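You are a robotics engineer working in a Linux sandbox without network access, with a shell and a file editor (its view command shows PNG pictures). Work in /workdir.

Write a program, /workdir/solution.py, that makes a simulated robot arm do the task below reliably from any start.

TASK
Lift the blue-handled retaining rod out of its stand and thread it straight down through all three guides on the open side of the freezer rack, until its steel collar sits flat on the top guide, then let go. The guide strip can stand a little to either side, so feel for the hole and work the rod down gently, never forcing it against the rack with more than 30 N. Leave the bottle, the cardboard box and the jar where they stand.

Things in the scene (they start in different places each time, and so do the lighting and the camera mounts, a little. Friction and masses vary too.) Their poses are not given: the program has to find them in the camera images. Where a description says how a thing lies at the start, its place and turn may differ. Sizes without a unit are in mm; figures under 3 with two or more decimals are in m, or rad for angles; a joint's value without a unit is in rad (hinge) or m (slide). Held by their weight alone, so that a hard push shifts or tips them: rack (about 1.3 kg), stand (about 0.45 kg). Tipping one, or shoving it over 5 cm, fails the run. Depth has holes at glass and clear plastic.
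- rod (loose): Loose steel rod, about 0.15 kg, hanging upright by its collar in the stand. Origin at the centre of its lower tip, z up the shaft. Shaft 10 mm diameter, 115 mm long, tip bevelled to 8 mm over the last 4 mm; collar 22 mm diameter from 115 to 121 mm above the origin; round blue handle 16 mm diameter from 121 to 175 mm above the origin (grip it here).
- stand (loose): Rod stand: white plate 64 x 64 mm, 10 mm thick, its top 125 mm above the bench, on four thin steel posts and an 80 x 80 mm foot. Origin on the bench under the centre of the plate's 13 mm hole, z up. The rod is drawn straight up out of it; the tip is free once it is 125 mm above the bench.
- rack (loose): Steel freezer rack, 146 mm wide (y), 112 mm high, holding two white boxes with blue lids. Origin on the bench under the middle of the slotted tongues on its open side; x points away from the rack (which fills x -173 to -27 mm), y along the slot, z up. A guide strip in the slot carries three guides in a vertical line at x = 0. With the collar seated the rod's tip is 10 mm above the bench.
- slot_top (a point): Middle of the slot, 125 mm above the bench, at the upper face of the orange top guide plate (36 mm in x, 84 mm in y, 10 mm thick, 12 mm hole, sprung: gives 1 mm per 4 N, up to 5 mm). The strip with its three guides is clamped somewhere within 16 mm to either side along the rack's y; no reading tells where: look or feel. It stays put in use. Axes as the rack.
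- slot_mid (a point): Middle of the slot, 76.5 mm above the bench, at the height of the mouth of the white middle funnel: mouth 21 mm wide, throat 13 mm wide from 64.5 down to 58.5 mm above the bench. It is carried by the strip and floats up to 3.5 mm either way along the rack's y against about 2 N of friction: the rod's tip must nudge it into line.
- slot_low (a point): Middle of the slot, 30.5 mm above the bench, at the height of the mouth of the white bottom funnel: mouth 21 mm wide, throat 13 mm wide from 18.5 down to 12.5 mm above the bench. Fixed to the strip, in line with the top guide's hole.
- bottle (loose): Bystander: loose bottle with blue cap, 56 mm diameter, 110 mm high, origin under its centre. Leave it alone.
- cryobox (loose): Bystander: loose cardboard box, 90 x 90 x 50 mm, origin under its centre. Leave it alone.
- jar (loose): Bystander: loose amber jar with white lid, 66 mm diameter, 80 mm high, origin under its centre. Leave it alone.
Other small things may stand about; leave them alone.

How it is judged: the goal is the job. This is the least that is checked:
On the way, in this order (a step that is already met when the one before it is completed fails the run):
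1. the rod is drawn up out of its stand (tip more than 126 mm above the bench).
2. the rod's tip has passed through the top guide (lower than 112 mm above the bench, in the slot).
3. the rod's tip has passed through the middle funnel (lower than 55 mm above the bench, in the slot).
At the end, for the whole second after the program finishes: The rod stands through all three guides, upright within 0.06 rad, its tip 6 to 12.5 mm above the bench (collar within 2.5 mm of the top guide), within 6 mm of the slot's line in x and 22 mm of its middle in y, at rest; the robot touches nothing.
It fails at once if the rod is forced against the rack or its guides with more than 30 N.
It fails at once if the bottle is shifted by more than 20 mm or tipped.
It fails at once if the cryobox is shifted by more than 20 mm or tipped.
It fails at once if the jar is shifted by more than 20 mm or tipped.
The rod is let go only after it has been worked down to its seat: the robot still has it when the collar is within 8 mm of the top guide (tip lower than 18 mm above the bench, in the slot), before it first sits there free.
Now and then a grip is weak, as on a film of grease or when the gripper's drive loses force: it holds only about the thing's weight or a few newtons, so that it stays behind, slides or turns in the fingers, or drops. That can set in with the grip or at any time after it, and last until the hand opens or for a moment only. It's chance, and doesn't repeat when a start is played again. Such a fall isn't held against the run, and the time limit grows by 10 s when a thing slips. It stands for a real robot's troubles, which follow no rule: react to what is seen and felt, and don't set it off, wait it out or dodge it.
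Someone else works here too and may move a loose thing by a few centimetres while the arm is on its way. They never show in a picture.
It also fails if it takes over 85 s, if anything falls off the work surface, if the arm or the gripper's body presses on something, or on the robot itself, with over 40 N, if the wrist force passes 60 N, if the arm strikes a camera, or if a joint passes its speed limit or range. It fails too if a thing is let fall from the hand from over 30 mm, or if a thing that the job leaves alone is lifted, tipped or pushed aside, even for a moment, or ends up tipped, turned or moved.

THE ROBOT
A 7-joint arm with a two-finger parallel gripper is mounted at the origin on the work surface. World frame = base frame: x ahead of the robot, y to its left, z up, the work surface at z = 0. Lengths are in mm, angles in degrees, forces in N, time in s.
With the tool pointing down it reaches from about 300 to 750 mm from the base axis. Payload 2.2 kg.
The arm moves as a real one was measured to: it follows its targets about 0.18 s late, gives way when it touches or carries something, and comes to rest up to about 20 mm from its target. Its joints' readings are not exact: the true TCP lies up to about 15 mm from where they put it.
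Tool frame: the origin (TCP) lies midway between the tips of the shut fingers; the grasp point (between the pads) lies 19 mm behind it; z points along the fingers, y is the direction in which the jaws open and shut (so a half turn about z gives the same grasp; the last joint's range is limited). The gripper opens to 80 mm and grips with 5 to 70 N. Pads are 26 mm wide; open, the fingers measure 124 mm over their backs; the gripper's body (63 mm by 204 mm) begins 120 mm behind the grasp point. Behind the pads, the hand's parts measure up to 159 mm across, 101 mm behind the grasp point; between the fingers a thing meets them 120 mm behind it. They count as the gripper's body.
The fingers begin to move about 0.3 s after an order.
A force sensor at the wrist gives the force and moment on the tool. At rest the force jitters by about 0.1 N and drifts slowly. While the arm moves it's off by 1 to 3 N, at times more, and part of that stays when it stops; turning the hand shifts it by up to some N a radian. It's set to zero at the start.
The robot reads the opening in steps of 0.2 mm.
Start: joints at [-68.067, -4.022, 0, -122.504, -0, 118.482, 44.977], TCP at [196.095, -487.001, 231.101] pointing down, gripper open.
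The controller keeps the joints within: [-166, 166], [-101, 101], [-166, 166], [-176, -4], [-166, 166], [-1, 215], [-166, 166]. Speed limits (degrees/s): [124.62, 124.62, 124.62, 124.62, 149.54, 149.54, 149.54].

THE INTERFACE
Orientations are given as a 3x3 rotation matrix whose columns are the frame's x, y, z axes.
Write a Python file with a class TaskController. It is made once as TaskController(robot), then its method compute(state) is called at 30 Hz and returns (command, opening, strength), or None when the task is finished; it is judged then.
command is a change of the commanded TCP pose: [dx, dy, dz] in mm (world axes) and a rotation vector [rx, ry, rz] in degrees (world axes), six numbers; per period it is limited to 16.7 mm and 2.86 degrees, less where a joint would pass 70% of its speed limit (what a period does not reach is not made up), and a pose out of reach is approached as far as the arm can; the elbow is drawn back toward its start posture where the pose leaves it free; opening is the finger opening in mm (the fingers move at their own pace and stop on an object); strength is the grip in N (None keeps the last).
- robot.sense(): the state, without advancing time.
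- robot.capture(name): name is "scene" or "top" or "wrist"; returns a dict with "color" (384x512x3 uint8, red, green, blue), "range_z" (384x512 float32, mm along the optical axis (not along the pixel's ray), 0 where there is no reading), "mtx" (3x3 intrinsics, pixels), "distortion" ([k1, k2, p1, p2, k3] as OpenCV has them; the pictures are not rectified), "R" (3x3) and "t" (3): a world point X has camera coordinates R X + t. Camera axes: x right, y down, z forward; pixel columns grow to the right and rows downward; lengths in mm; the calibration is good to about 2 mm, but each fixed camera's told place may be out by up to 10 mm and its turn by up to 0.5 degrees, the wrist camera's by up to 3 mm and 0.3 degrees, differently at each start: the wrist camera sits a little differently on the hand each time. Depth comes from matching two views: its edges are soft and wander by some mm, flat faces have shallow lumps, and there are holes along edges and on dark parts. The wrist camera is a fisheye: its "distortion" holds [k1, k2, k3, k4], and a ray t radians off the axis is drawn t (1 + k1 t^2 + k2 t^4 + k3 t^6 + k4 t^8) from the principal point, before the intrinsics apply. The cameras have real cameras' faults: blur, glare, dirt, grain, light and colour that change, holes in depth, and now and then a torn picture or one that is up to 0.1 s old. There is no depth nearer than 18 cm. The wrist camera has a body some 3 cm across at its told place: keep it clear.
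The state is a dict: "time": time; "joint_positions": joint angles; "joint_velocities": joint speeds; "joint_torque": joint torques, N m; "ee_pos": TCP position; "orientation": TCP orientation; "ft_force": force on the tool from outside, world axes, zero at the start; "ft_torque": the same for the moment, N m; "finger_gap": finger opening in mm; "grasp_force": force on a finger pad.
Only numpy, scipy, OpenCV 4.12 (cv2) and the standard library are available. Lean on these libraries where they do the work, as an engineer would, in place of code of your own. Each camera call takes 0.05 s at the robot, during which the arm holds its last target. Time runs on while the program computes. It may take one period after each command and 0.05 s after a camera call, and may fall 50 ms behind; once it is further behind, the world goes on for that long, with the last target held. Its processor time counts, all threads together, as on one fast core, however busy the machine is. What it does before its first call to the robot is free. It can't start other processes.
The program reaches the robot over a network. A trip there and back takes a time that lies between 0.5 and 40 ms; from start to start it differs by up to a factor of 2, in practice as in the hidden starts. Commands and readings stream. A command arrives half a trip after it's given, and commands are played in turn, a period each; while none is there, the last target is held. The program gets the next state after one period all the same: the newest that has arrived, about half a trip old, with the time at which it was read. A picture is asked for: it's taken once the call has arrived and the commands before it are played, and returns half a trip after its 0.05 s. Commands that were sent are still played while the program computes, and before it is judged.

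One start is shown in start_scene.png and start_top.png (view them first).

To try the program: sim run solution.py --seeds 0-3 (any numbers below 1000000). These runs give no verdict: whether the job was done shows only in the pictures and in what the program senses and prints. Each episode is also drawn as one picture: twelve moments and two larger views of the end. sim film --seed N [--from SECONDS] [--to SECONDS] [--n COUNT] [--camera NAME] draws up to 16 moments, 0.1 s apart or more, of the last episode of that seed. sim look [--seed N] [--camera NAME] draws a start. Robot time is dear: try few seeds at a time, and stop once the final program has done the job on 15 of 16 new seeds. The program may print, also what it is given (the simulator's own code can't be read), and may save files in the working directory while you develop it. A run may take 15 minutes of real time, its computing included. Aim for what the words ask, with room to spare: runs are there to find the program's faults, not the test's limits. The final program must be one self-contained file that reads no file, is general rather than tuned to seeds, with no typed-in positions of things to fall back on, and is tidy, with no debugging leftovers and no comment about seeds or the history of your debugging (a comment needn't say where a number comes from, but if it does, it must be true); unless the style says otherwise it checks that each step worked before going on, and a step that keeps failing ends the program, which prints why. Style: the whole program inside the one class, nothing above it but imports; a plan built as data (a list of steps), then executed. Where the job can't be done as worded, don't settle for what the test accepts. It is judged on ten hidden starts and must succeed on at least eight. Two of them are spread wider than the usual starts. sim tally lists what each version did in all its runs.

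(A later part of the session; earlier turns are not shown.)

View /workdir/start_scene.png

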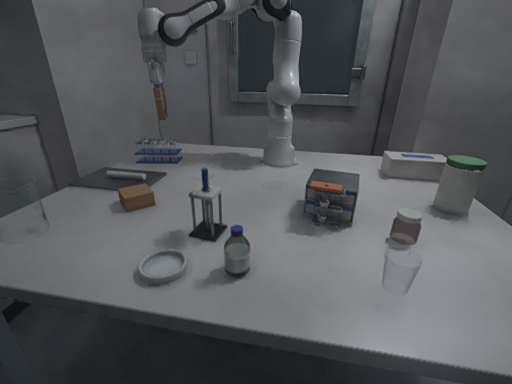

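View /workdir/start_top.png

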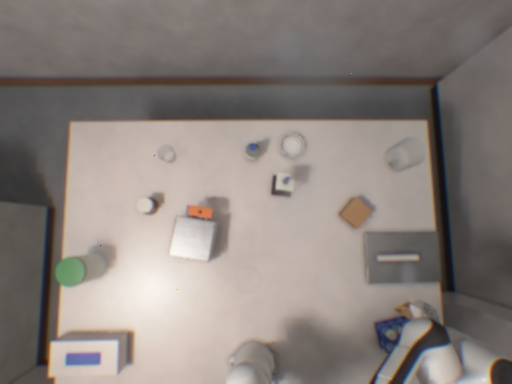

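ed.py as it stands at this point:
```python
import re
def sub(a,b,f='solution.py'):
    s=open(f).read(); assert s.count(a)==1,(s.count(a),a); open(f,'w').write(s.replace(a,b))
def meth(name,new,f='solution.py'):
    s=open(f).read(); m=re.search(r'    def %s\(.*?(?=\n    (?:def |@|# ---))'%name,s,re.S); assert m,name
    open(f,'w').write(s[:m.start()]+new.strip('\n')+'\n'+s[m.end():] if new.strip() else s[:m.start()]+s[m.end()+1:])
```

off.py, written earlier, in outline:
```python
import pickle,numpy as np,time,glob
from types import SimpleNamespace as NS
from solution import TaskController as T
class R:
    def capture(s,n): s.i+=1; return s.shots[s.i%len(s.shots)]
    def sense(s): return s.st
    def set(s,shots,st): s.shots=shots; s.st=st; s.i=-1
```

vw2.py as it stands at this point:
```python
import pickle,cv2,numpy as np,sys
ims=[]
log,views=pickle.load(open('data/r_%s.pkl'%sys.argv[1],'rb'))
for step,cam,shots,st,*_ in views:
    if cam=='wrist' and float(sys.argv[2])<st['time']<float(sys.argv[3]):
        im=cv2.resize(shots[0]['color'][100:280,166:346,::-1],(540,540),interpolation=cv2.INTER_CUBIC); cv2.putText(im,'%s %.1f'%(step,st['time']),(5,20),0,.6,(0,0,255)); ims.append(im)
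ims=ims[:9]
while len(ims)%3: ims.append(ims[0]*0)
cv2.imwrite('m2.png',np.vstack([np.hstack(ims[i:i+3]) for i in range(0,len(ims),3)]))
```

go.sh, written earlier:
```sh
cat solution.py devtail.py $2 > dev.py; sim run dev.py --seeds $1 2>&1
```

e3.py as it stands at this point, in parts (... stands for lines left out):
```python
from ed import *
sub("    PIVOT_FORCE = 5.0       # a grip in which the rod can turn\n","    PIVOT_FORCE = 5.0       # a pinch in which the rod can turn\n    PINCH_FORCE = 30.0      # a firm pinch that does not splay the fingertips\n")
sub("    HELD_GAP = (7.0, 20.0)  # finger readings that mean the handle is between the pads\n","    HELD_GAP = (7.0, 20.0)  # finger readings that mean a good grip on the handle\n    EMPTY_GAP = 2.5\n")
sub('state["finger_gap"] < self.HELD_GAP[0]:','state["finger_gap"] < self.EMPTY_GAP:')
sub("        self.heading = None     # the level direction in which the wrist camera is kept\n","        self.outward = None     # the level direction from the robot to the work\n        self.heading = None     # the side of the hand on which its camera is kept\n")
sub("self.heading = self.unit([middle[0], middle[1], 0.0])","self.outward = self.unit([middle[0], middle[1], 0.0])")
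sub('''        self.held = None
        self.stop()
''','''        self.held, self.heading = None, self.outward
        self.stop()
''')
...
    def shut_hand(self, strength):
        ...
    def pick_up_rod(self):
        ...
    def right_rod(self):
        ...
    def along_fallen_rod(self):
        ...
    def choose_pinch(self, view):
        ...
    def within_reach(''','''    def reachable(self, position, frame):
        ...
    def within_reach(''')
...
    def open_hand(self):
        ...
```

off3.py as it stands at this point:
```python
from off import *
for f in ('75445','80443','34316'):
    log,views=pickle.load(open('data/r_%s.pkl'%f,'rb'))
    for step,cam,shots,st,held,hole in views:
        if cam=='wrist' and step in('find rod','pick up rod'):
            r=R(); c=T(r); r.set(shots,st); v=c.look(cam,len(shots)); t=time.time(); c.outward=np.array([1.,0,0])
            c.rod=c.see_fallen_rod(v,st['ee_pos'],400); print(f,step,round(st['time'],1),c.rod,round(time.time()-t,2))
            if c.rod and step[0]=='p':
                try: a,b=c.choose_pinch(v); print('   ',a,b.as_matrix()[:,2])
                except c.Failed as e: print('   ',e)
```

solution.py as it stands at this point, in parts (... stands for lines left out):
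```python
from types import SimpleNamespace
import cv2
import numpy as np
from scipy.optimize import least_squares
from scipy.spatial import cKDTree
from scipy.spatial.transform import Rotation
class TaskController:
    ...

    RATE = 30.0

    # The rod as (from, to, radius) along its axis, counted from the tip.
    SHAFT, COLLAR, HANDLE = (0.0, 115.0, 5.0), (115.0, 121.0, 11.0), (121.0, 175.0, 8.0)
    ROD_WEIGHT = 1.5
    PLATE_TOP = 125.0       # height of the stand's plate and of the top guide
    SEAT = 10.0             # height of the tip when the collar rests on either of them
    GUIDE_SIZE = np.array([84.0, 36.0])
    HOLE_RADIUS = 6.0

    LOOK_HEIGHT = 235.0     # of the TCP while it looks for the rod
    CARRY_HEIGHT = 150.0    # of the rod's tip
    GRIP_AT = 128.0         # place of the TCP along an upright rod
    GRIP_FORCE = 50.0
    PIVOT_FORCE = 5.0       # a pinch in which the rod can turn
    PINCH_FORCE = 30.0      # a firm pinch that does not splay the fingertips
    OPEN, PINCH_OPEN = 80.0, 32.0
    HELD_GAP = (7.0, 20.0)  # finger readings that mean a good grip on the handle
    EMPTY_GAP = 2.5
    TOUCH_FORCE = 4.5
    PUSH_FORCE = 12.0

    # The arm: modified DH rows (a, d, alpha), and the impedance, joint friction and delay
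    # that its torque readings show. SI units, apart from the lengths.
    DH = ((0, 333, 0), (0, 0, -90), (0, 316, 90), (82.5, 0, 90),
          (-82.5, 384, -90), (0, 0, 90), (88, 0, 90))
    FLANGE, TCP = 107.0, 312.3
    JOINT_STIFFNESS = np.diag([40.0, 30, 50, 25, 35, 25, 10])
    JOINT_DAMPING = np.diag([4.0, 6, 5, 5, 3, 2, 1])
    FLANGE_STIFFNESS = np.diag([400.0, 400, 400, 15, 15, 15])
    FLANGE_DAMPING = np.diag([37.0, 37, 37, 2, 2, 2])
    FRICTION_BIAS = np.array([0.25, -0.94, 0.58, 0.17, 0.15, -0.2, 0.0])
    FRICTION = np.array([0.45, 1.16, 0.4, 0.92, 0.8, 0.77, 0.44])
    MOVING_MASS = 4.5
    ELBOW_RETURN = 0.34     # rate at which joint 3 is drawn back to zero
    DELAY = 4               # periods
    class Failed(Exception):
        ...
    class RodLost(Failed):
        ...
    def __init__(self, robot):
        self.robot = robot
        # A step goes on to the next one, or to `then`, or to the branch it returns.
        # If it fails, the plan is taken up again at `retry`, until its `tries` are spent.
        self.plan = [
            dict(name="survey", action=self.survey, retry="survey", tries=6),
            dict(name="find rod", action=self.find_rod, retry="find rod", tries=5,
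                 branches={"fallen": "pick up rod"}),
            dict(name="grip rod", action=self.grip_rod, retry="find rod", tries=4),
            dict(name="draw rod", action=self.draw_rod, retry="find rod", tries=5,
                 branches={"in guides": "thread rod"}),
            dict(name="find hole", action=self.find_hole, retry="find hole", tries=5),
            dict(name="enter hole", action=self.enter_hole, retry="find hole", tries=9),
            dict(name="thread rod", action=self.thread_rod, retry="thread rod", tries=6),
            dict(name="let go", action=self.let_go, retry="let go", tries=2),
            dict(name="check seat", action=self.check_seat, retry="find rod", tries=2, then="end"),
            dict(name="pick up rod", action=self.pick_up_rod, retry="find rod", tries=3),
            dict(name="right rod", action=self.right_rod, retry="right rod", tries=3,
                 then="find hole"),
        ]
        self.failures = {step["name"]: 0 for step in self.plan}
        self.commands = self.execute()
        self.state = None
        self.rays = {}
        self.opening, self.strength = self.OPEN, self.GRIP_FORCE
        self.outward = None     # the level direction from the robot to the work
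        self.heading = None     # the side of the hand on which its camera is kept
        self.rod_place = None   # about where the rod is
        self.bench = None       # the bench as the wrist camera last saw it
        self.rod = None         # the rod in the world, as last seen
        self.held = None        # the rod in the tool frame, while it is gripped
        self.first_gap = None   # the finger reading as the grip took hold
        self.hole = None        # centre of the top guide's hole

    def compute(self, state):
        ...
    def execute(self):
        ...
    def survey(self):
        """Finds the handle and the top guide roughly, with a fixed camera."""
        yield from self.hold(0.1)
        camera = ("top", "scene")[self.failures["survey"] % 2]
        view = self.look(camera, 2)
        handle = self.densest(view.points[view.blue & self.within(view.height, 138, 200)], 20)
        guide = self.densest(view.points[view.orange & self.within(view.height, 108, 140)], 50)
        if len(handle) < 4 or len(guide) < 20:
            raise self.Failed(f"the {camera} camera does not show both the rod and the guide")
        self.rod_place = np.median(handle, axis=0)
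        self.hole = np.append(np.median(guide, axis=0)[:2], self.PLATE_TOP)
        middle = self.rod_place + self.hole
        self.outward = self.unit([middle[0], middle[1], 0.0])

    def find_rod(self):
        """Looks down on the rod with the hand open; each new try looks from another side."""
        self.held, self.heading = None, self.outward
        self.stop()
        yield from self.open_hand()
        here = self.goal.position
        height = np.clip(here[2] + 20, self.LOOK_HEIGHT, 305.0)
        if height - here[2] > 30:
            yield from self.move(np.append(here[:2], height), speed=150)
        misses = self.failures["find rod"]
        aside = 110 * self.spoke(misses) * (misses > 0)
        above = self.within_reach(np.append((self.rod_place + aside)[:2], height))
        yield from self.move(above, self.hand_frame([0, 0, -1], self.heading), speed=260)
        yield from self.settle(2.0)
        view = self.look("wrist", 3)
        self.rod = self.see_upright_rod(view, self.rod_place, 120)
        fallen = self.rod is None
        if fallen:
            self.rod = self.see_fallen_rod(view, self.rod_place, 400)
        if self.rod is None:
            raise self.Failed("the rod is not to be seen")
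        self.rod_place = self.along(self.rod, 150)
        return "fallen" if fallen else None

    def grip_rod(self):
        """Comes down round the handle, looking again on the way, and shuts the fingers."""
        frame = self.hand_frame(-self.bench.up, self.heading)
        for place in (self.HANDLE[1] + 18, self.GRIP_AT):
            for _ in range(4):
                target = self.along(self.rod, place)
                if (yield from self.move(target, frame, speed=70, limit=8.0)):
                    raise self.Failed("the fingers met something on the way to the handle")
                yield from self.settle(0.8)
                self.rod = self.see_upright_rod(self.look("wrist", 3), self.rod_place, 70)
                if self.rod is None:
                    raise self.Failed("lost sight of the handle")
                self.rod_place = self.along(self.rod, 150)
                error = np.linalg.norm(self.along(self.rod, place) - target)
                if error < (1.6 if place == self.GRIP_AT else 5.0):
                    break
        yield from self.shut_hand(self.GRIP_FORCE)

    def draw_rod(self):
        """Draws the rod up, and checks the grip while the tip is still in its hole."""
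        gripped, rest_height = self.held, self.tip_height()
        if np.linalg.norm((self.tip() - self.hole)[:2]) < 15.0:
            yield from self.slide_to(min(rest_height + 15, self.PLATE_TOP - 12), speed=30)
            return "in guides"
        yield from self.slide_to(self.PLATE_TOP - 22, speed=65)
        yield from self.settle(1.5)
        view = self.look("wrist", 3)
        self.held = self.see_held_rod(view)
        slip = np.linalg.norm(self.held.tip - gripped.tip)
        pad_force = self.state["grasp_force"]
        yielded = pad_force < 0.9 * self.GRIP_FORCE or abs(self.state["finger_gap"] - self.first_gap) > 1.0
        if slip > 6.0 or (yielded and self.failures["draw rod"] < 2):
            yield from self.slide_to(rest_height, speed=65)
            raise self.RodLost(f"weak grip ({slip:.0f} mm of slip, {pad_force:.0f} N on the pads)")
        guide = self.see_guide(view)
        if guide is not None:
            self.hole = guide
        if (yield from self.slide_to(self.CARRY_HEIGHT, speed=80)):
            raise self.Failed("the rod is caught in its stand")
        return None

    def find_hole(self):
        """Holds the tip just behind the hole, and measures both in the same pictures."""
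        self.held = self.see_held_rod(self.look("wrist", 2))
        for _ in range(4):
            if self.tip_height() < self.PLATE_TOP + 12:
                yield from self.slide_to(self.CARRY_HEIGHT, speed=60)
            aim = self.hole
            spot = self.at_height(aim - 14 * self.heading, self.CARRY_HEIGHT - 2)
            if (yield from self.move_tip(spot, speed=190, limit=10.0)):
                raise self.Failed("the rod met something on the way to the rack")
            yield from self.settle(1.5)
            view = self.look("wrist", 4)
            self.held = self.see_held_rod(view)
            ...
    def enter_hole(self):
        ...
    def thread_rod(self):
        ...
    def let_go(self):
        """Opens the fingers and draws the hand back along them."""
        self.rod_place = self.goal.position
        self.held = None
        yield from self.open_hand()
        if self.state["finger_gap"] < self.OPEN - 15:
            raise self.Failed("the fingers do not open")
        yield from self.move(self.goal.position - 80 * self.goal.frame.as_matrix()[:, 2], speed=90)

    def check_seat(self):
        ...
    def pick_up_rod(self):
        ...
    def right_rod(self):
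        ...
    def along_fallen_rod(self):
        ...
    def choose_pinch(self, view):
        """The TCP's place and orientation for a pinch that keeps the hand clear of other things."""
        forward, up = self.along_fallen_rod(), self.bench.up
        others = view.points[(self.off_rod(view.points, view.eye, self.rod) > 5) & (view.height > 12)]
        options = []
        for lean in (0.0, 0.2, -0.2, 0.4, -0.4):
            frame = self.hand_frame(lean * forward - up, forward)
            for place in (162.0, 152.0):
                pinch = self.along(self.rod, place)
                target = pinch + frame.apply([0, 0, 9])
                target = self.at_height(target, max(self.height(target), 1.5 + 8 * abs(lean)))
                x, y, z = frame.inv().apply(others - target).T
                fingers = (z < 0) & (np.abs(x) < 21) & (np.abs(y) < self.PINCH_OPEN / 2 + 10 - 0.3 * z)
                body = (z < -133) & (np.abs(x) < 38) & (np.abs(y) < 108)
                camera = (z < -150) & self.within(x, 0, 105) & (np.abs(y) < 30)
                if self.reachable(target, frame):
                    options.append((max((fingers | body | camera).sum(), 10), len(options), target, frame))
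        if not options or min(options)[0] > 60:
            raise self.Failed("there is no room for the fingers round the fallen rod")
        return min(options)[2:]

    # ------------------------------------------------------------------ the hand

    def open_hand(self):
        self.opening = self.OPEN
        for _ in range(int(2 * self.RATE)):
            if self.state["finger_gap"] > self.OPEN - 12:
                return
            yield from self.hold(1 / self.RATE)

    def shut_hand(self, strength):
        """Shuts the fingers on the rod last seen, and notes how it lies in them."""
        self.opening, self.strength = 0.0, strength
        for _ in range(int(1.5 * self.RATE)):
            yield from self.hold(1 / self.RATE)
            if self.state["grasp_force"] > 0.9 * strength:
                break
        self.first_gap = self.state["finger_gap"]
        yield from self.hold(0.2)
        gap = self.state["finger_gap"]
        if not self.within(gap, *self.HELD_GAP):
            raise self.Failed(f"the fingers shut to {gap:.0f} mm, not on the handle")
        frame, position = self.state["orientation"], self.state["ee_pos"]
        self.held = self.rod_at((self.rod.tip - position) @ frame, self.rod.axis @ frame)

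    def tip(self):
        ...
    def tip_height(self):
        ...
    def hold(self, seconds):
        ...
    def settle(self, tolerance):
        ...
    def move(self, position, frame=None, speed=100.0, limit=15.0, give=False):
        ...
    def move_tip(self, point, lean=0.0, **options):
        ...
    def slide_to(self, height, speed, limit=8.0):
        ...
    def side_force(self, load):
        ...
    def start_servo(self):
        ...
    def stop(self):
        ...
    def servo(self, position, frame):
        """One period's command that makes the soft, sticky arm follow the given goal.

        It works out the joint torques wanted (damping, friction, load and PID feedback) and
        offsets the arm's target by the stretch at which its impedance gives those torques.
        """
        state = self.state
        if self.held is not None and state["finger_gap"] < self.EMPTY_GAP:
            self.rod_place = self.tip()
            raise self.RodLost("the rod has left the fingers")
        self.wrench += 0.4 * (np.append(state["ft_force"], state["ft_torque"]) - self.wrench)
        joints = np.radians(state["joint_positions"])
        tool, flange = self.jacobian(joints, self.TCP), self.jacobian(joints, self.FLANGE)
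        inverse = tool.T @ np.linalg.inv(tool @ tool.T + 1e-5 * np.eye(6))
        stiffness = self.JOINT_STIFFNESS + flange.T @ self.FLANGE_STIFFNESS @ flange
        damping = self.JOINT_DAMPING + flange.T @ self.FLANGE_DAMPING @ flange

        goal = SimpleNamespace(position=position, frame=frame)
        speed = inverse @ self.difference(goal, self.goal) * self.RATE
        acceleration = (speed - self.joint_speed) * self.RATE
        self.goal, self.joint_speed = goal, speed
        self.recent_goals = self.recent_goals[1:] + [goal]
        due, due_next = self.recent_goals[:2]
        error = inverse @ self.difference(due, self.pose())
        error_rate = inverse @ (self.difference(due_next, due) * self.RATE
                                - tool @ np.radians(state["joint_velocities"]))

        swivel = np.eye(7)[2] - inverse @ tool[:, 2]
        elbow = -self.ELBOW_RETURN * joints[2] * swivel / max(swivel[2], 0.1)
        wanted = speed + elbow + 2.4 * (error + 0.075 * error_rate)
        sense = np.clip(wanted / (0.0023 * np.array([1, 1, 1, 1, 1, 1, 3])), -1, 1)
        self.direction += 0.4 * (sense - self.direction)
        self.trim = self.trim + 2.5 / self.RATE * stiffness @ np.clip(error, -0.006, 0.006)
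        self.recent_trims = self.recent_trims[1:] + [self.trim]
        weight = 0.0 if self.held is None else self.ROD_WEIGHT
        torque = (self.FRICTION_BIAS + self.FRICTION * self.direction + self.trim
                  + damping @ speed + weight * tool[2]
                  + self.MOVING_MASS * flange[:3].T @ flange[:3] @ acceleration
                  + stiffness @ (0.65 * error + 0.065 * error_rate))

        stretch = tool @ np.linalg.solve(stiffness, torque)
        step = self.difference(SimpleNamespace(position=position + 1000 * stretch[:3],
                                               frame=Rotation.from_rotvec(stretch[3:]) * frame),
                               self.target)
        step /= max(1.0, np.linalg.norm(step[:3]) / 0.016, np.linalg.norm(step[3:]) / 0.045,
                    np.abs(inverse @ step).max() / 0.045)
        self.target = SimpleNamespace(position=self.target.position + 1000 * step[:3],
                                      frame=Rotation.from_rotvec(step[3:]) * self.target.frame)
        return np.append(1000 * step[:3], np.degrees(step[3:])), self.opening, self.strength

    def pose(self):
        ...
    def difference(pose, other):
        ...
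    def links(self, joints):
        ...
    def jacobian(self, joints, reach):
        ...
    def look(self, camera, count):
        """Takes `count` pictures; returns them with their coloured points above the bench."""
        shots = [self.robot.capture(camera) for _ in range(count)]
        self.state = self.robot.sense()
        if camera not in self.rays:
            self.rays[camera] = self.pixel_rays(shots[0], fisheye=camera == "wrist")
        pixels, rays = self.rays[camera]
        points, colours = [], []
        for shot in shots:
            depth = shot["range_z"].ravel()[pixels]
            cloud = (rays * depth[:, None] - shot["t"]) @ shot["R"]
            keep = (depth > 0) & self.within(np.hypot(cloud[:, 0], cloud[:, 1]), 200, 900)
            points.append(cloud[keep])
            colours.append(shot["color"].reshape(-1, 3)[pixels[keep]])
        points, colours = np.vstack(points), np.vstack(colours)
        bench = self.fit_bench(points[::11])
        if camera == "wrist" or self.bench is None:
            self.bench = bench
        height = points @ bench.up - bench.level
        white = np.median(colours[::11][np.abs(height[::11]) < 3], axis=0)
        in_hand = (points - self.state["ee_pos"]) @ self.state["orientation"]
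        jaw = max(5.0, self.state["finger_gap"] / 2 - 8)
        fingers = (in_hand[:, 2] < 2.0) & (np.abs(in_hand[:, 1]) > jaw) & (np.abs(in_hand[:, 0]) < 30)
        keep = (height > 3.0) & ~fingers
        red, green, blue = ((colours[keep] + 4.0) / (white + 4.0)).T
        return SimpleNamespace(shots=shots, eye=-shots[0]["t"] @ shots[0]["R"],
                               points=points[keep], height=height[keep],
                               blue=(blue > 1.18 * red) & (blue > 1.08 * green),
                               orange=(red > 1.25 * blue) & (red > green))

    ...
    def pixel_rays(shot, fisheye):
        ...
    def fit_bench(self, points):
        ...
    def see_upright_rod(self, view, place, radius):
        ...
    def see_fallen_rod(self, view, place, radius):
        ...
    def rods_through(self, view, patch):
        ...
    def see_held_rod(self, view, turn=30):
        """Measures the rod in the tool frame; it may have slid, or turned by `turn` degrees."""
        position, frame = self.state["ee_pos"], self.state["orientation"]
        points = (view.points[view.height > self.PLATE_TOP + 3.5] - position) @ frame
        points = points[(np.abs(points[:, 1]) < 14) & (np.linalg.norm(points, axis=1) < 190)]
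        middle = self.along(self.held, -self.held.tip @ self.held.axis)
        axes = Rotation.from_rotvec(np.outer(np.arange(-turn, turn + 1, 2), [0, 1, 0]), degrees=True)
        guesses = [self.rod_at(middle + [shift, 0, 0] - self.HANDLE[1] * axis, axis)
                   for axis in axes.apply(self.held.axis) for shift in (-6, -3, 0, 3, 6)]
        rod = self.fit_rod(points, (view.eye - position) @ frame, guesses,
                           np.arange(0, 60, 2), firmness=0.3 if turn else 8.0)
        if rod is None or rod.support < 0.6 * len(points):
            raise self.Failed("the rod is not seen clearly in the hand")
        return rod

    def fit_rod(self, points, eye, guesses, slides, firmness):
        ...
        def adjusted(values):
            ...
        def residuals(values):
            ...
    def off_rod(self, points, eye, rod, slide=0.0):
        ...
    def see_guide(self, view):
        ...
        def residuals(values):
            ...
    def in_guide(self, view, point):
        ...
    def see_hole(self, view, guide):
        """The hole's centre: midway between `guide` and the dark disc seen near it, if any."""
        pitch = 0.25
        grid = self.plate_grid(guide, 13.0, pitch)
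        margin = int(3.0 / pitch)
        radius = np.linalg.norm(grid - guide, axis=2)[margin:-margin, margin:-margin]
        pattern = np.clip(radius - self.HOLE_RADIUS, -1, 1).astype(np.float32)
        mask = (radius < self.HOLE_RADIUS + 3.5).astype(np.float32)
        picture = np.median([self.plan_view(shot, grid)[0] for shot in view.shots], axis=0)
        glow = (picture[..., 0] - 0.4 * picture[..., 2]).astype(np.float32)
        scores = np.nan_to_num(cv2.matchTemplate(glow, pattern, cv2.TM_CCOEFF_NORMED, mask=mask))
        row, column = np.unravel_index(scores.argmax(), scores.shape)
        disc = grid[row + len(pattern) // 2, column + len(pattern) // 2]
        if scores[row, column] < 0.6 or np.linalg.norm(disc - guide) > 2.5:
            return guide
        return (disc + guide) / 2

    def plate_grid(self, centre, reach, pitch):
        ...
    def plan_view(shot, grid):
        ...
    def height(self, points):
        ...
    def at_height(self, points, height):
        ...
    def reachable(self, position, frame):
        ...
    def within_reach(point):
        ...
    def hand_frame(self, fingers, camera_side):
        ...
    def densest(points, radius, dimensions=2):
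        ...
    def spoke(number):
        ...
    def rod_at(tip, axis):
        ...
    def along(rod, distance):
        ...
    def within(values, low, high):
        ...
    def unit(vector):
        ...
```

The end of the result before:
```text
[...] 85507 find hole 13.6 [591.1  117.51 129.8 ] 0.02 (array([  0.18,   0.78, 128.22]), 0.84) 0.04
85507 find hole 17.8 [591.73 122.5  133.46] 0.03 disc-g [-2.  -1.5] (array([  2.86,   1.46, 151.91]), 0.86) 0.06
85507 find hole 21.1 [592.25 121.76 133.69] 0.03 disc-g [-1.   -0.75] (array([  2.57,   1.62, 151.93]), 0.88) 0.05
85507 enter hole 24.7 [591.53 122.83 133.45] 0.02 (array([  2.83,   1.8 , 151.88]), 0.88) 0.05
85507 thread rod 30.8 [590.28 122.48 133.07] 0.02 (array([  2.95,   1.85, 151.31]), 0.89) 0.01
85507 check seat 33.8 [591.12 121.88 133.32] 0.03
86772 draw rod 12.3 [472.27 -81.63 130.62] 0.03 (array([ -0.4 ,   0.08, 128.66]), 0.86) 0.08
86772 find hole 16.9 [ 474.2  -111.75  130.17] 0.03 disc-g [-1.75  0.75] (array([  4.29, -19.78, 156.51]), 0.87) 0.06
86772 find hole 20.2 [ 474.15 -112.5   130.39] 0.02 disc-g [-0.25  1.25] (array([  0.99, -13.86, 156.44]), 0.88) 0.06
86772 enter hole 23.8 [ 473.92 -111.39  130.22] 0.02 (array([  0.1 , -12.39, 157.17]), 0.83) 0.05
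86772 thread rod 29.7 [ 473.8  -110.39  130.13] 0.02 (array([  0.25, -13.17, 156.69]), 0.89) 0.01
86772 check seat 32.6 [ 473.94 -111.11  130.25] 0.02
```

```bash
cd /workdir; cat > e6.py <<'E'
from ed import *
sub("self.plate_grid(guide, 13.0, pitch)","self.plate_grid(guide, 14.5, pitch)")
sub("margin = int(3.0 / pitch)","margin = int(4.5 / pitch)")
sub("np.linalg.norm(disc - guide) > 2.5","np.linalg.norm(disc - guide) > 4.0")
sub("rod.support < 0.6 * len(points)","rod.support < 0.5 * len(points)")
sub("        self.first_gap = None   # the finger reading as the grip took hold\n","")
sub('''        self.first_gap = self.state["finger_gap"]\n''',"")
sub("    HELD_GAP = (7.0, 20.0)  # finger readings that mean a good grip on the handle\n","    HELD_GAP = (7.0, 20.0)  # finger readings that mean the handle is between the pads\n    FIRM_GAP = 13.0         # the reading in a sound grip at GRIP_FORCE; the fingers flex\n")
sub('action=self.draw_rod, retry="find rod"','action=self.draw_rod, retry="grip rod"')
meth('grip_rod','''
    def grip_rod(self):
        """Comes down round the handle, looking again on the way, and shuts the fingers."""
        yield from self.open_hand()
        frame = self.hand_frame(-self.bench.up, self.heading)
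        stops = [(self.HANDLE[1] + 18, 5.0), (self.GRIP_AT, 2.0)]
        if (self.goal.position - self.rod.tip) @ self.rod.axis < self.HANDLE[1]:
            del stops[0]
        for place, tolerance in stops:
            for _ in range(4):
                target = self.along(self.rod, place)
                if (yield from self.move(target, frame, speed=70, limit=8.0)):
                    raise self.Failed("the fingers met something on the way to the handle")
                yield from self.settle(1.0)
                self.rod = self.see_upright_rod(self.look("wrist", 3), self.rod_place, 70)
                if self.rod is None:
                    raise self.Failed("lost sight of the handle")
                self.rod_place = self.along(self.rod, 150)
                if np.linalg.norm(self.along(self.rod, place) - target) < tolerance:
                    break
            else:
                raise self.Failed("the hand does not come to rest over the handle")
        yield from self.shut_hand(self.GRIP_FORCE)
''')
meth('draw_rod','''
    def draw_rod(self):
        """Draws the rod out of the stand; if that goes wrong, it is put down again."""
        rest_height = self.tip_height()
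        if np.linalg.norm((self.tip() - self.hole)[:2]) < 15.0:
            yield from self.slide_to(min(rest_height + 15, self.PLATE_TOP - 12), speed=30)
            return "in guides"
        try:
            if (yield from self.slide_to(self.PLATE_TOP - 22, speed=65)):
                raise self.Failed("the rod is caught in its stand")
            yield from self.settle(1.5)
            view = self.look("wrist", 3)
            self.check_grip(view)
            guide = self.see_guide(view)
            self.hole = self.hole if guide is None else guide
            if (yield from self.slide_to(self.CARRY_HEIGHT, speed=80)):
                raise self.Failed("the rod is caught at the top of its stand")
        except self.Failed:
            yield from self.slide_to(rest_height, speed=65, limit=6.0)
            raise
        return None

    def check_grip(self, view):
        """Fails if the rod has slid or the fingers have yielded. The second is borne in the end."""
        before, self.held = self.held, self.see_held_rod(view)
        slip = np.linalg.norm(self.held.tip - before.tip)
        force, gap = self.state["grasp_force"], self.state["finger_gap"]
        yielded = force < 0.9 * self.GRIP_FORCE or abs(gap - self.FIRM_GAP) > 1.0
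        if slip > 6.0 or (yielded and self.failures["draw rod"] < 2):
            raise self.Failed(f"weak grip (slip {slip:.0f} mm, pads {force:.0f} N, gap {gap:.1f} mm)")
''')
sub('''    def open_hand(self):
        self.opening = self.OPEN
''','''    def open_hand(self):
        self.held, self.opening = None, self.OPEN
''')
sub("        self.held, self.heading = None, self.outward\n","        self.heading = self.outward\n")
sub('''        self.held = None
        yield from self.open_hand()''','''        yield from self.open_hand()''')
E
python3 e6.py; sh go.sh 7 drop.py >o2.txt; grep -vE "guide \[|rod \(arr|printed" o2.txt| cut -c1-150
sed -i 's/s.dropped<8/s.dropped<20/' drop.py; echo 'DIST=30'>>drop.py;  sh go.sh 8-10 drop.py >o2.txt; grep -vE "guide \[|rod \(arr|printed" o2.txt| cut -c1-150
```

```text
seed 7: ran (35.08 s, 0.69 s of it while the program computed)
  peaks (forces smoothed over 0.04 s; joint_speed as a share of its limit): {'wrist_N': 4.8, 'joint_speed': 0.2}
      0.0 > survey
      0.3 > find rod
      4.2 > grip rod
      9.8 > draw rod
      12.2   held [ -0.22  -0.64 127.98] [-0.07  0.28] 305 gap 13.0 tip [548.95  41.11 108.71] h 101.6
      13.5 > find hole
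      13.6   held [ -0.6   -0.98 127.5 ] [-0.2   0.32] 210 gap 13.0 tip [547.78  41.47 156.72] h 149.5
      15.3 FORCED DROP 21.32011801843273
      17.6   held [  3.85   0.68 157.96] [-1.9  -0.35] 783 gap 11.7 tip [ 612.32 -175.76  129.96] h 122.3
      17.6   hole [ 620.99 -180.13  132.84]
      20.9   held [  3.87   0.12 157.92] [-1.88 -0.09] 786 gap 11.7 tip [ 607.07 -177.45  155.77] h 148.0
      20.9   hole [ 620.07 -179.6   132.9 ]
      20.9 > enter hole
      24.5   held [  3.98   0.26 158.12] [-2.02 -0.16] 392 gap 11.7 tip [ 620.45 -179.98  114.51] h 106.7
      24.5 > thread rod
      30.7   held [  4.23   0.27 157.62] [-2.02 -0.13] 464 gap 11.7 tip [ 621.55 -181.24   16.31] h 9.0
      30.7 > let go
      33.2 > check seat
    33.7 s: the rod is seated.
    saved 30015
seed 7 drawn, picture: /workdir/pics/film_30_7.png
1 run
seed 8: ran (51.84 s, 0.62 s of it while the program computed)
  peaks (forces smoothed over 0.04 s; joint_speed as a share of its limit): {'wrist_N': 4.65, 'joint_speed': 0.17}
      0.0 > survey
      0.3 > find rod
      3.5 > grip rod
      9.1 > draw rod
      11.5   held [ -0.74   0.33 130.15] [ 0.34 -0.4 ] 290 gap 11.2 tip [ 542.46 -187.9   106.15] h 100.1
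    13.5 s, draw rod: weak grip (slip 3 mm, pads 50 N, gap 11.2 mm)
      13.5 > grip rod
      17.2 > draw rod
      19.7   held [ -0.46   0.48 133.03] [-0.28 -0.45] 293 gap 11.2 tip [ 543.17 -186.93  103.15] h 97.1
    21.6 s, draw rod: weak grip (slip 5 mm, pads 50 N, gap 11.2 mm)
      21.6 > grip rod
      26.8 > draw rod
      29.3   held [  0.12   1.04 127.47] [ 0.14 -0.76] 299 gap 11.2 tip [ 541.46 -186.03  108.52] h 102.5
      30.6 > find hole
      30.8   held [  0.11   0.67 126.84] [-0.15 -0.5 ] 208 gap 11.2 tip [ 541.04 -184.38  156.31] h 150.2
      32.9 FORCED DROP 27.611066284826848
      34.3   held [  0.8   -0.61 144.71] [-0.61 -0.01] 521 gap 10.4 tip [536.54 142.   130.28] h 124.4
      34.3   hole [550.01 145.09 131.1 ]
      37.6   held [  0.69  -0.49 144.34] [-0.57 -0.12] 503 gap 10.4 tip [535.46 145.78 154.11] h 148.2
      37.6   hole [550.37 144.55 131.22]
      37.6 > enter hole
      41.4   held [  0.87  -1.13 144.61] [-0.63  0.2 ] 244 gap 10.4 tip [551.02 145.26 112.59] h 106.6
      41.4 > thread rod
      47.5   held [  0.87  -1.18 144.42] [-0.64  0.2 ] 250 gap 10.4 tip [551.71 146.32  15.14] h 9.4
      47.5 > let go
      50.0 > check seat
    50.4 s: the rod is seated.
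    saved 18482
seed 9: ran (31.53 s, 0.88 s of it while the program computed)
  peaks (forces smoothed over 0.04 s; joint_speed as a share of its limit): {'wrist_N': 2.44, 'joint_speed': 0.35}
      0.0 > survey
      0.2 > find rod
      4.7 > grip rod
      9.4 > draw rod
      11.8   held [ -0.35   0.24 127.7 ] [-0.29  0.58] 303 gap 13.0 tip [660.13 100.29 110.22] h 102.2
      13.1 > find hole
      13.2   held [ -0.62   1.13 127.89] [-0.14  0.21] 202 gap 13.0 tip [658.64  99.82 157.65] h 149.5
      15.3 FORCED DROP 28.59466832979546
    16.5 s, find hole: the rod is not seen clearly in the hand
      16.5 > find hole
    16.8 s, find hole: the rod is not seen clearly in the hand
      16.8 > find hole
      17.0   held [-22.76   2.72 132.5 ] [10.43 -0.34] 36 gap 0.5 tip [ 506.96 -190.16  151.82] h 144.6
    17.0 s, find hole: the rod has left the fingers
      17.0 > find rod
      20.4   rod None
      20.4   fallen None
    20.4 s, find rod: the rod is not to be seen
      20.4 > find rod
      22.8   rod None
      22.8   fallen None
    22.8 s, find rod: the rod is not to be seen
      22.8 > find rod
      25.1   rod None
      25.1   fallen None
    25.1 s, find rod: the rod is not to be seen
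      25.1 > find rod
      27.6   rod None
      27.6   fallen None
    27.6 s, find rod: the rod is not to be seen
      27.6 > find rod
      30.0   rod None
      30.0   fallen None
    30.0 s, find rod: the rod is not to be seen
    Giving up: 'find rod' keeps failing (the rod is not to be seen).
    saved 50551
seed 10: ran (51.81 s, 0.59 s of it while the program computed)
  peaks (forces smoothed over 0.04 s; joint_speed as a share of its limit): {'wrist_N': 4.5, 'joint_speed': 0.17}
      0.0 > survey
      0.2 > find rod
      3.7 > grip rod
      8.9 > draw rod
    10.1 s, draw rod: the rod has left the fingers
      10.1 > find rod
      15.0 > grip rod
      20.0 > draw rod
      22.4   held [  0.17  -1.4  128.35] [0.03 0.1 ] 290 gap 11.2 tip [535.25 -74.19 105.2 ] h 102.1
    24.4 s, draw rod: weak grip (slip 0 mm, pads 50 N, gap 11.2 mm)
      24.4 > grip rod
      28.1 > draw rod
      30.5   held [ -0.79  -1.17 128.42] [ 0.  -0.1] 291 gap 11.2 tip [534.16 -73.44 105.13] h 102.0
      31.8 > find hole
      32.0   held [ -1.04  -0.84 128.55] [ 0.05 -0.11] 203 gap 11.2 tip [532.71 -72.69 153.06] h 150.0
      33.1 FORCED DROP 27.869775349254112
      34.5   held [ -0.17  -1.93 151.32] [0.04 0.13] 530 gap 9.9 tip [566.96  68.36 127.94] h 124.7
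      34.5   hole [579.47  68.9  128.45]
      37.6   held [ -0.28  -2.02 151.31] [0.16 0.19] 500 gap 9.9 tip [564.83  69.03 151.16] h 147.9
      37.6   hole [580.15  69.07 128.53]
      37.6 > enter hole
      41.3   held [  0.26  -1.97 151.46] [-0.01  0.14] 257 gap 9.9 tip [580.97  69.05 109.99] h 106.6
      41.3 > thread rod
      47.5   held [  0.23  -2.13 150.99] [0.   0.15] 279 gap 9.9 tip [581.71  69.47  12.98] h 9.7
      47.5 > let go
      50.0 > check seat
    50.4 s: the rod is seated.
    saved 12162
seed 8 drawn, picture: /workdir/pics/film_33_8.png
seed 9 drawn, picture: /workdir/pics/film_33_9.png
seed 10 drawn, picture: /workdir/pics/film_33_10.png
3 run
```

```bash
cd /workdir; sed -i "s/^log,views=.*/from off import load; log,views=load('data\/n_%s.pkl'%sys.argv[1])/" vw2.py pl.py; python3 vw2.py 50551 16 33
```

View /workdir/m2.png

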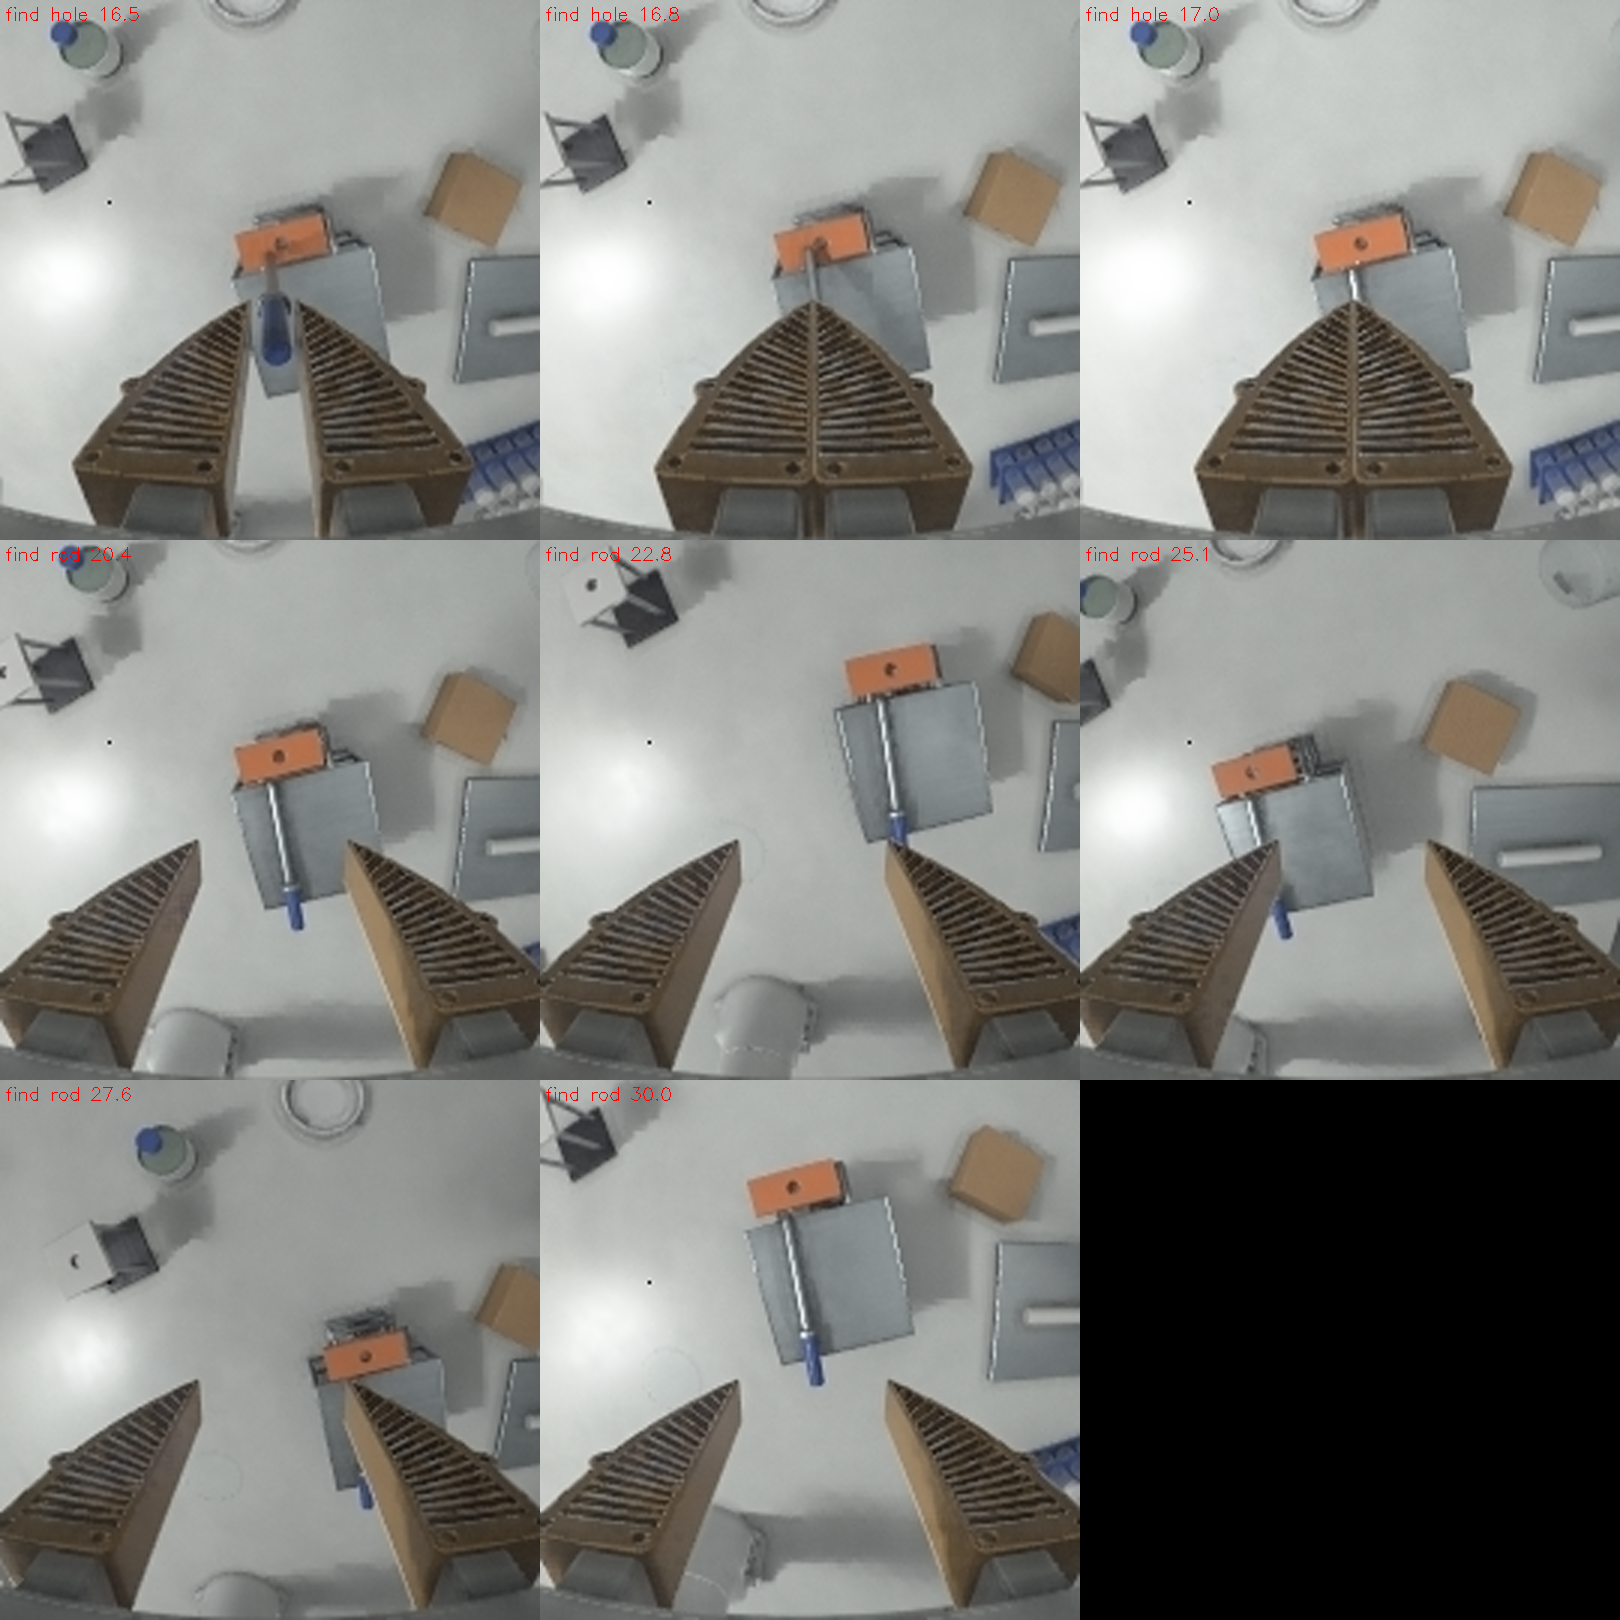

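```bash
cd /workdir; cat > e7.py <<'E'
from ed import *
sub("    SEAT = 10.0 ","    RACK_TOP = 112.0\n    SEAT = 10.0 ")
sub("    FIRM_GAP = 13.0         # the reading in a sound grip at GRIP_FORCE; the fingers flex\n","")
sub("keep = (height > 3.0) & ~fingers","keep = (height > 3.0) & ~fingers & ~((np.abs(height - self.RACK_TOP) < 3.0) & (camera == \"wrist\"))")
sub('''        keep = (height > 3.0) & ~fingers & ~((np.abs(height - self.RACK_TOP) < 3.0) & (camera == "wrist"))
''','''        floors = (height < 3.0) | (np.abs(height - self.RACK_TOP) < 2.5)
        keep = ~fingers & ~floors
''')
sub('''returns them with their coloured points above the bench."""''','''returns them with their points, less fingers and floors."""''')
sub('''        others = view.points[(self.off_rod(view.points, view.eye, self.rod) > 5) & (view.height > 12)]
''','''        floor = self.RACK_TOP if self.height(self.rod_place) > self.RACK_TOP else 0.0
        others = view.points[(self.off_rod(view.points, view.eye, self.rod) > 5) & (view.height > floor + 10)]
''')
sub("1.5 + 8 * abs(lean)","floor + 1.5 + 8 * abs(lean)")
meth('check_grip','''
    def check_grip(self, view):
        """Fails if the rod has slipped, and the first two times also if it is about to."""
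        before, self.held = self.held, self.see_held_rod(view)
        slip = self.held.tip - before.tip
        force = self.state["grasp_force"]
        doubtful = slip[2] > 2.5 or force < 0.9 * self.GRIP_FORCE
        if np.linalg.norm(slip) > 8.0 or (doubtful and self.failures["draw rod"] < 2):
            raise self.Failed(f"weak grip ({np.linalg.norm(slip):.0f} mm of slip, {force:.0f} N on the pads)")
''')
sub('''            self.rod_place = self.tip()
            raise''','''            self.rod_place, self.held = self.tip(), None
            raise''')
sub('''            yield from self.slide_to(rest_height, speed=65, limit=6.0)
''','''            if self.held is not None:
                yield from self.slide_to(rest_height, speed=65, limit=6.0)
''')
sub('''            try:
                branch =''','''            try:
                yield from self.hold(1 / self.RATE)
                branch =''')
sub('''        yield from self.hold(0.1)
        camera''','''        camera''')
E
python3 e7.py; sed -i "s/for f in ('75445','80443','34316'):/for f in ('r_75445','r_80443','r_34316','n_50551'):/; s/log,views=pickle.*/log,views=load('data\/%s.pkl'%f)/" off3.py; OMP_NUM_THREADS=1 python3 off3.py | cut -c1-140;  OMP_NUM_THREADS=1 python3 off.py 2>&1| head -12
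sed -i 's/s.dropped<20/s.dropped<22/;s/if r and s.cur==.find hole. and s.held is not None and s.dropped<25/if r and s.cur=="find hole" and s.held is not None and s.dropped<25/' drop.py;  sh go.sh 9 drop.py >o2.txt; echo DIST=130 >> drop.py; sh go.sh 11-12 drop.py >>o2.txt; grep -vE "guide \[|rod \(arr|printed" o2.txt| cut -c1-150
```

```text
r_75445 find rod 4.2 None 0.0
r_75445 find rod 17.5 namespace(tip=array([645.08,  58.25,  12.55]), axis=array([ 0.83, -0.55,  0.08]), support=390) 0.09
r_75445 find rod 19.8 namespace(tip=array([643.23,  58.53,  13.95]), axis=array([ 0.84, -0.54,  0.08]), support=407) 0.1
r_75445 find rod 22.1 namespace(tip=array([643.15,  57.62,  10.88]), axis=array([ 0.84, -0.54,  0.07]), support=388) 0.06
r_75445 find rod 24.3 namespace(tip=array([643.23,  61.1 ,  12.74]), axis=array([ 0.83, -0.55,  0.08]), support=291) 0.05
r_75445 pick up rod 27.2 namespace(tip=array([641.92,  62.38,   9.43]), axis=array([ 0.84, -0.54,  0.07]), support=674) 0.06
top 46 [501.67 155.53 167.94] 314 [ 474.57 -172.89  119.03] 0.10468339920043945
scene 101 [512.24 150.52 167.12] 271 [ 489.8  -169.82  128.98] 0.08584976196289062
top 51 [675.83 -90.93 172.62] 280 [601.   206.08 128.65] 0.09213757514953613
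scene 183 [679.35 -92.74 167.88] 523 [603.11 199.13 130.87] 0.07766056060791016
top 50 [696.06 -67.34 176.15] 351 [608.25 101.6  130.79] 0.06138777732849121
scene 195 [693.95 -63.66 161.61] 533 [608.5  109.2  121.79] 0.04777836799621582
top 37 [588.    84.33 160.83] 332 [629.79 -95.54 112.83] 0.06006598472595215
scene 143 [606.8   70.8  158.61] 511 [ 647.85 -102.52  117.72] 0.05934953689575195
top 7 [449.55 142.52 178.1 ] 303 [ 476.92 -110.84  128.59] 0.0901494026184082
scene 96 [456.75 147.01 155.74] 310 [ 488.26 -101.47  118.08] 0.07616209983825684
top 40 [627.94 -32.24 157.19] 286 [573.13 234.86 115.92] 0.08891773223876953
scene 131 [638.63 -33.36 169.57] 443 [582.26 234.44 131.62] 0.07974863052368164
seed 9: ran (1.58 s, 0.09 s of it while the program computed)
  peaks (forces smoothed over 0.04 s; joint_speed as a share of its limit): {'wrist_N': 0.06, 'joint_speed': 0.0}
    Traceback (most recent call last):
      File "/workdir/dev.py", line 874, in compute
        try: r=super().compute(st)
               ~~~~~~~~~~~~~~~^^^^
      File "/workdir/dev.py", line 99, in compute
        return next(self.commands, None)
      File "/workdir/dev.py", line 111, in execute
        branch = yield from step["action"]()
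                 ^^^^^^^^^^^^^^^^^^^^^^^^^^^
      File "/workdir/dev.py", line 867, in g
        s.cur=name; s.say('>',name); return (yield from f())
                                             ^^^^^^^^^^^^^^
    TypeError: 'NoneType' object is not iterable
      0.0 > survey
    Traceback (most recent call last):
      File "/workdir/dev.py", line 874, in compute
        try: r=super().compute(st)
               ~~~~~~~~~~~~~~~^^^^
      File "/workdir/dev.py", line 99, in compute
        return next(self.commands, None)
      File "/workdir/dev.py", line 111, in execute
        branch = yield from step["action"]()
                 ^^^^^^^^^^^^^^^^^^^^^^^^^^^
      File "/workdir/dev.py", line 867, in g
        s.cur=name; s.say('>',name); return (yield from f())
                                             ^^^^^^^^^^^^^^
    TypeError: 'NoneType' object is not iterable
    
    saved 75877
seed 9 drawn, picture: /workdir/pics/film_34_9.png
1 run
seed 11: ran (1.56 s, 0.07 s of it while the program computed)
  peaks (forces smoothed over 0.04 s; joint_speed as a share of its limit): {'wrist_N': 0.05, 'joint_speed': 0.0}
    Traceback (most recent call last):
      File "/workdir/dev.py", line 874, in compute
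        try: r=super().compute(st)
               ~~~~~~~~~~~~~~~^^^^
      File "/workdir/dev.py", line 99, in compute
        return next(self.commands, None)
      File "/workdir/dev.py", line 111, in execute
        branch = yield from step["action"]()
                 ^^^^^^^^^^^^^^^^^^^^^^^^^^^
      File "/workdir/dev.py", line 867, in g
        s.cur=name; s.say('>',name); return (yield from f())
                                             ^^^^^^^^^^^^^^
    TypeError: 'NoneType' object is not iterable
      0.0 > survey
    Traceback (most recent call last):
      File "/workdir/dev.py", line 874, in compute
        try: r=super().compute(st)
               ~~~~~~~~~~~~~~~^^^^
      File "/workdir/dev.py", line 99, in compute
        return next(self.commands, None)
      File "/workdir/dev.py", line 111, in execute
        branch = yield from step["action"]()
                 ^^^^^^^^^^^^^^^^^^^^^^^^^^^
      File "/workdir/dev.py", line 867, in g
        s.cur=name; s.say('>',name); return (yield from f())
                                             ^^^^^^^^^^^^^^
    TypeError: 'NoneType' object is not iterable
    
    saved 46362
seed 12: ran (1.53 s, 0.05 s of it while the program computed)
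  peaks (forces smoothed over 0.04 s; joint_speed as a share of its limit): {'wrist_N': 0.05, 'joint_speed': 0.0}
    Traceback (most recent call last):
      File "/workdir/dev.py", line 874, in compute
        try: r=super().compute(st)
               ~~~~~~~~~~~~~~~^^^^
      File "/workdir/dev.py", line 99, in compute
        return next(self.commands, None)
      File "/workdir/dev.py", line 111, in execute
        branch = yield from step["action"]()
                 ^^^^^^^^^^^^^^^^^^^^^^^^^^^
      File "/workdir/dev.py", line 867, in g
        s.cur=name; s.say('>',name); return (yield from f())
                                             ^^^^^^^^^^^^^^
    TypeError: 'NoneType' object is not iterable
      0.0 > survey
    Traceback (most recent call last):
      File "/workdir/dev.py", line 874, in compute
        try: r=super().compute(st)
               ~~~~~~~~~~~~~~~^^^^
      File "/workdir/dev.py", line 99, in compute
        return next(self.commands, None)
      File "/workdir/dev.py", line 111, in execute
        branch = yield from step["action"]()
                 ^^^^^^^^^^^^^^^^^^^^^^^^^^^
      File "/workdir/dev.py", line 867, in g
        s.cur=name; s.say('>',name); return (yield from f())
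                                             ^^^^^^^^^^^^^^
    TypeError: 'NoneType' object is not iterable
    
    saved 77347
seed 11 drawn, picture: /workdir/pics/film_36_11.png
seed 12 drawn, picture: /workdir/pics/film_36_12.png
2 run
Traceback (most recent call last):
  File "/workdir/off3.py", line 9, in <module>
    try: a,b=c.choose_pinch(v); print('   ',a,b.as_matrix()[:,2])
             ~~~~~~~~~~~~~~^^^
  File "/workdir/solution.py", line 351, in choose_pinch
    floor = self.RACK_TOP if self.height(self.rod_place) > self.RACK_TOP else 0.0
                             ~~~~~~~~~~~^^^^^^^^^^^^^^^^
  File "/workdir/solution.py", line 799, in height
    return points @ self.bench.up - self.bench.level
           ~~~~~~~^~~~~~~~~~~~~~~
ValueError: matmul: Input operand 0 does not have enough dimensions (has 0, gufunc core with signature (n?,k),(k,m?)->(n?,m?) requires 1)
```

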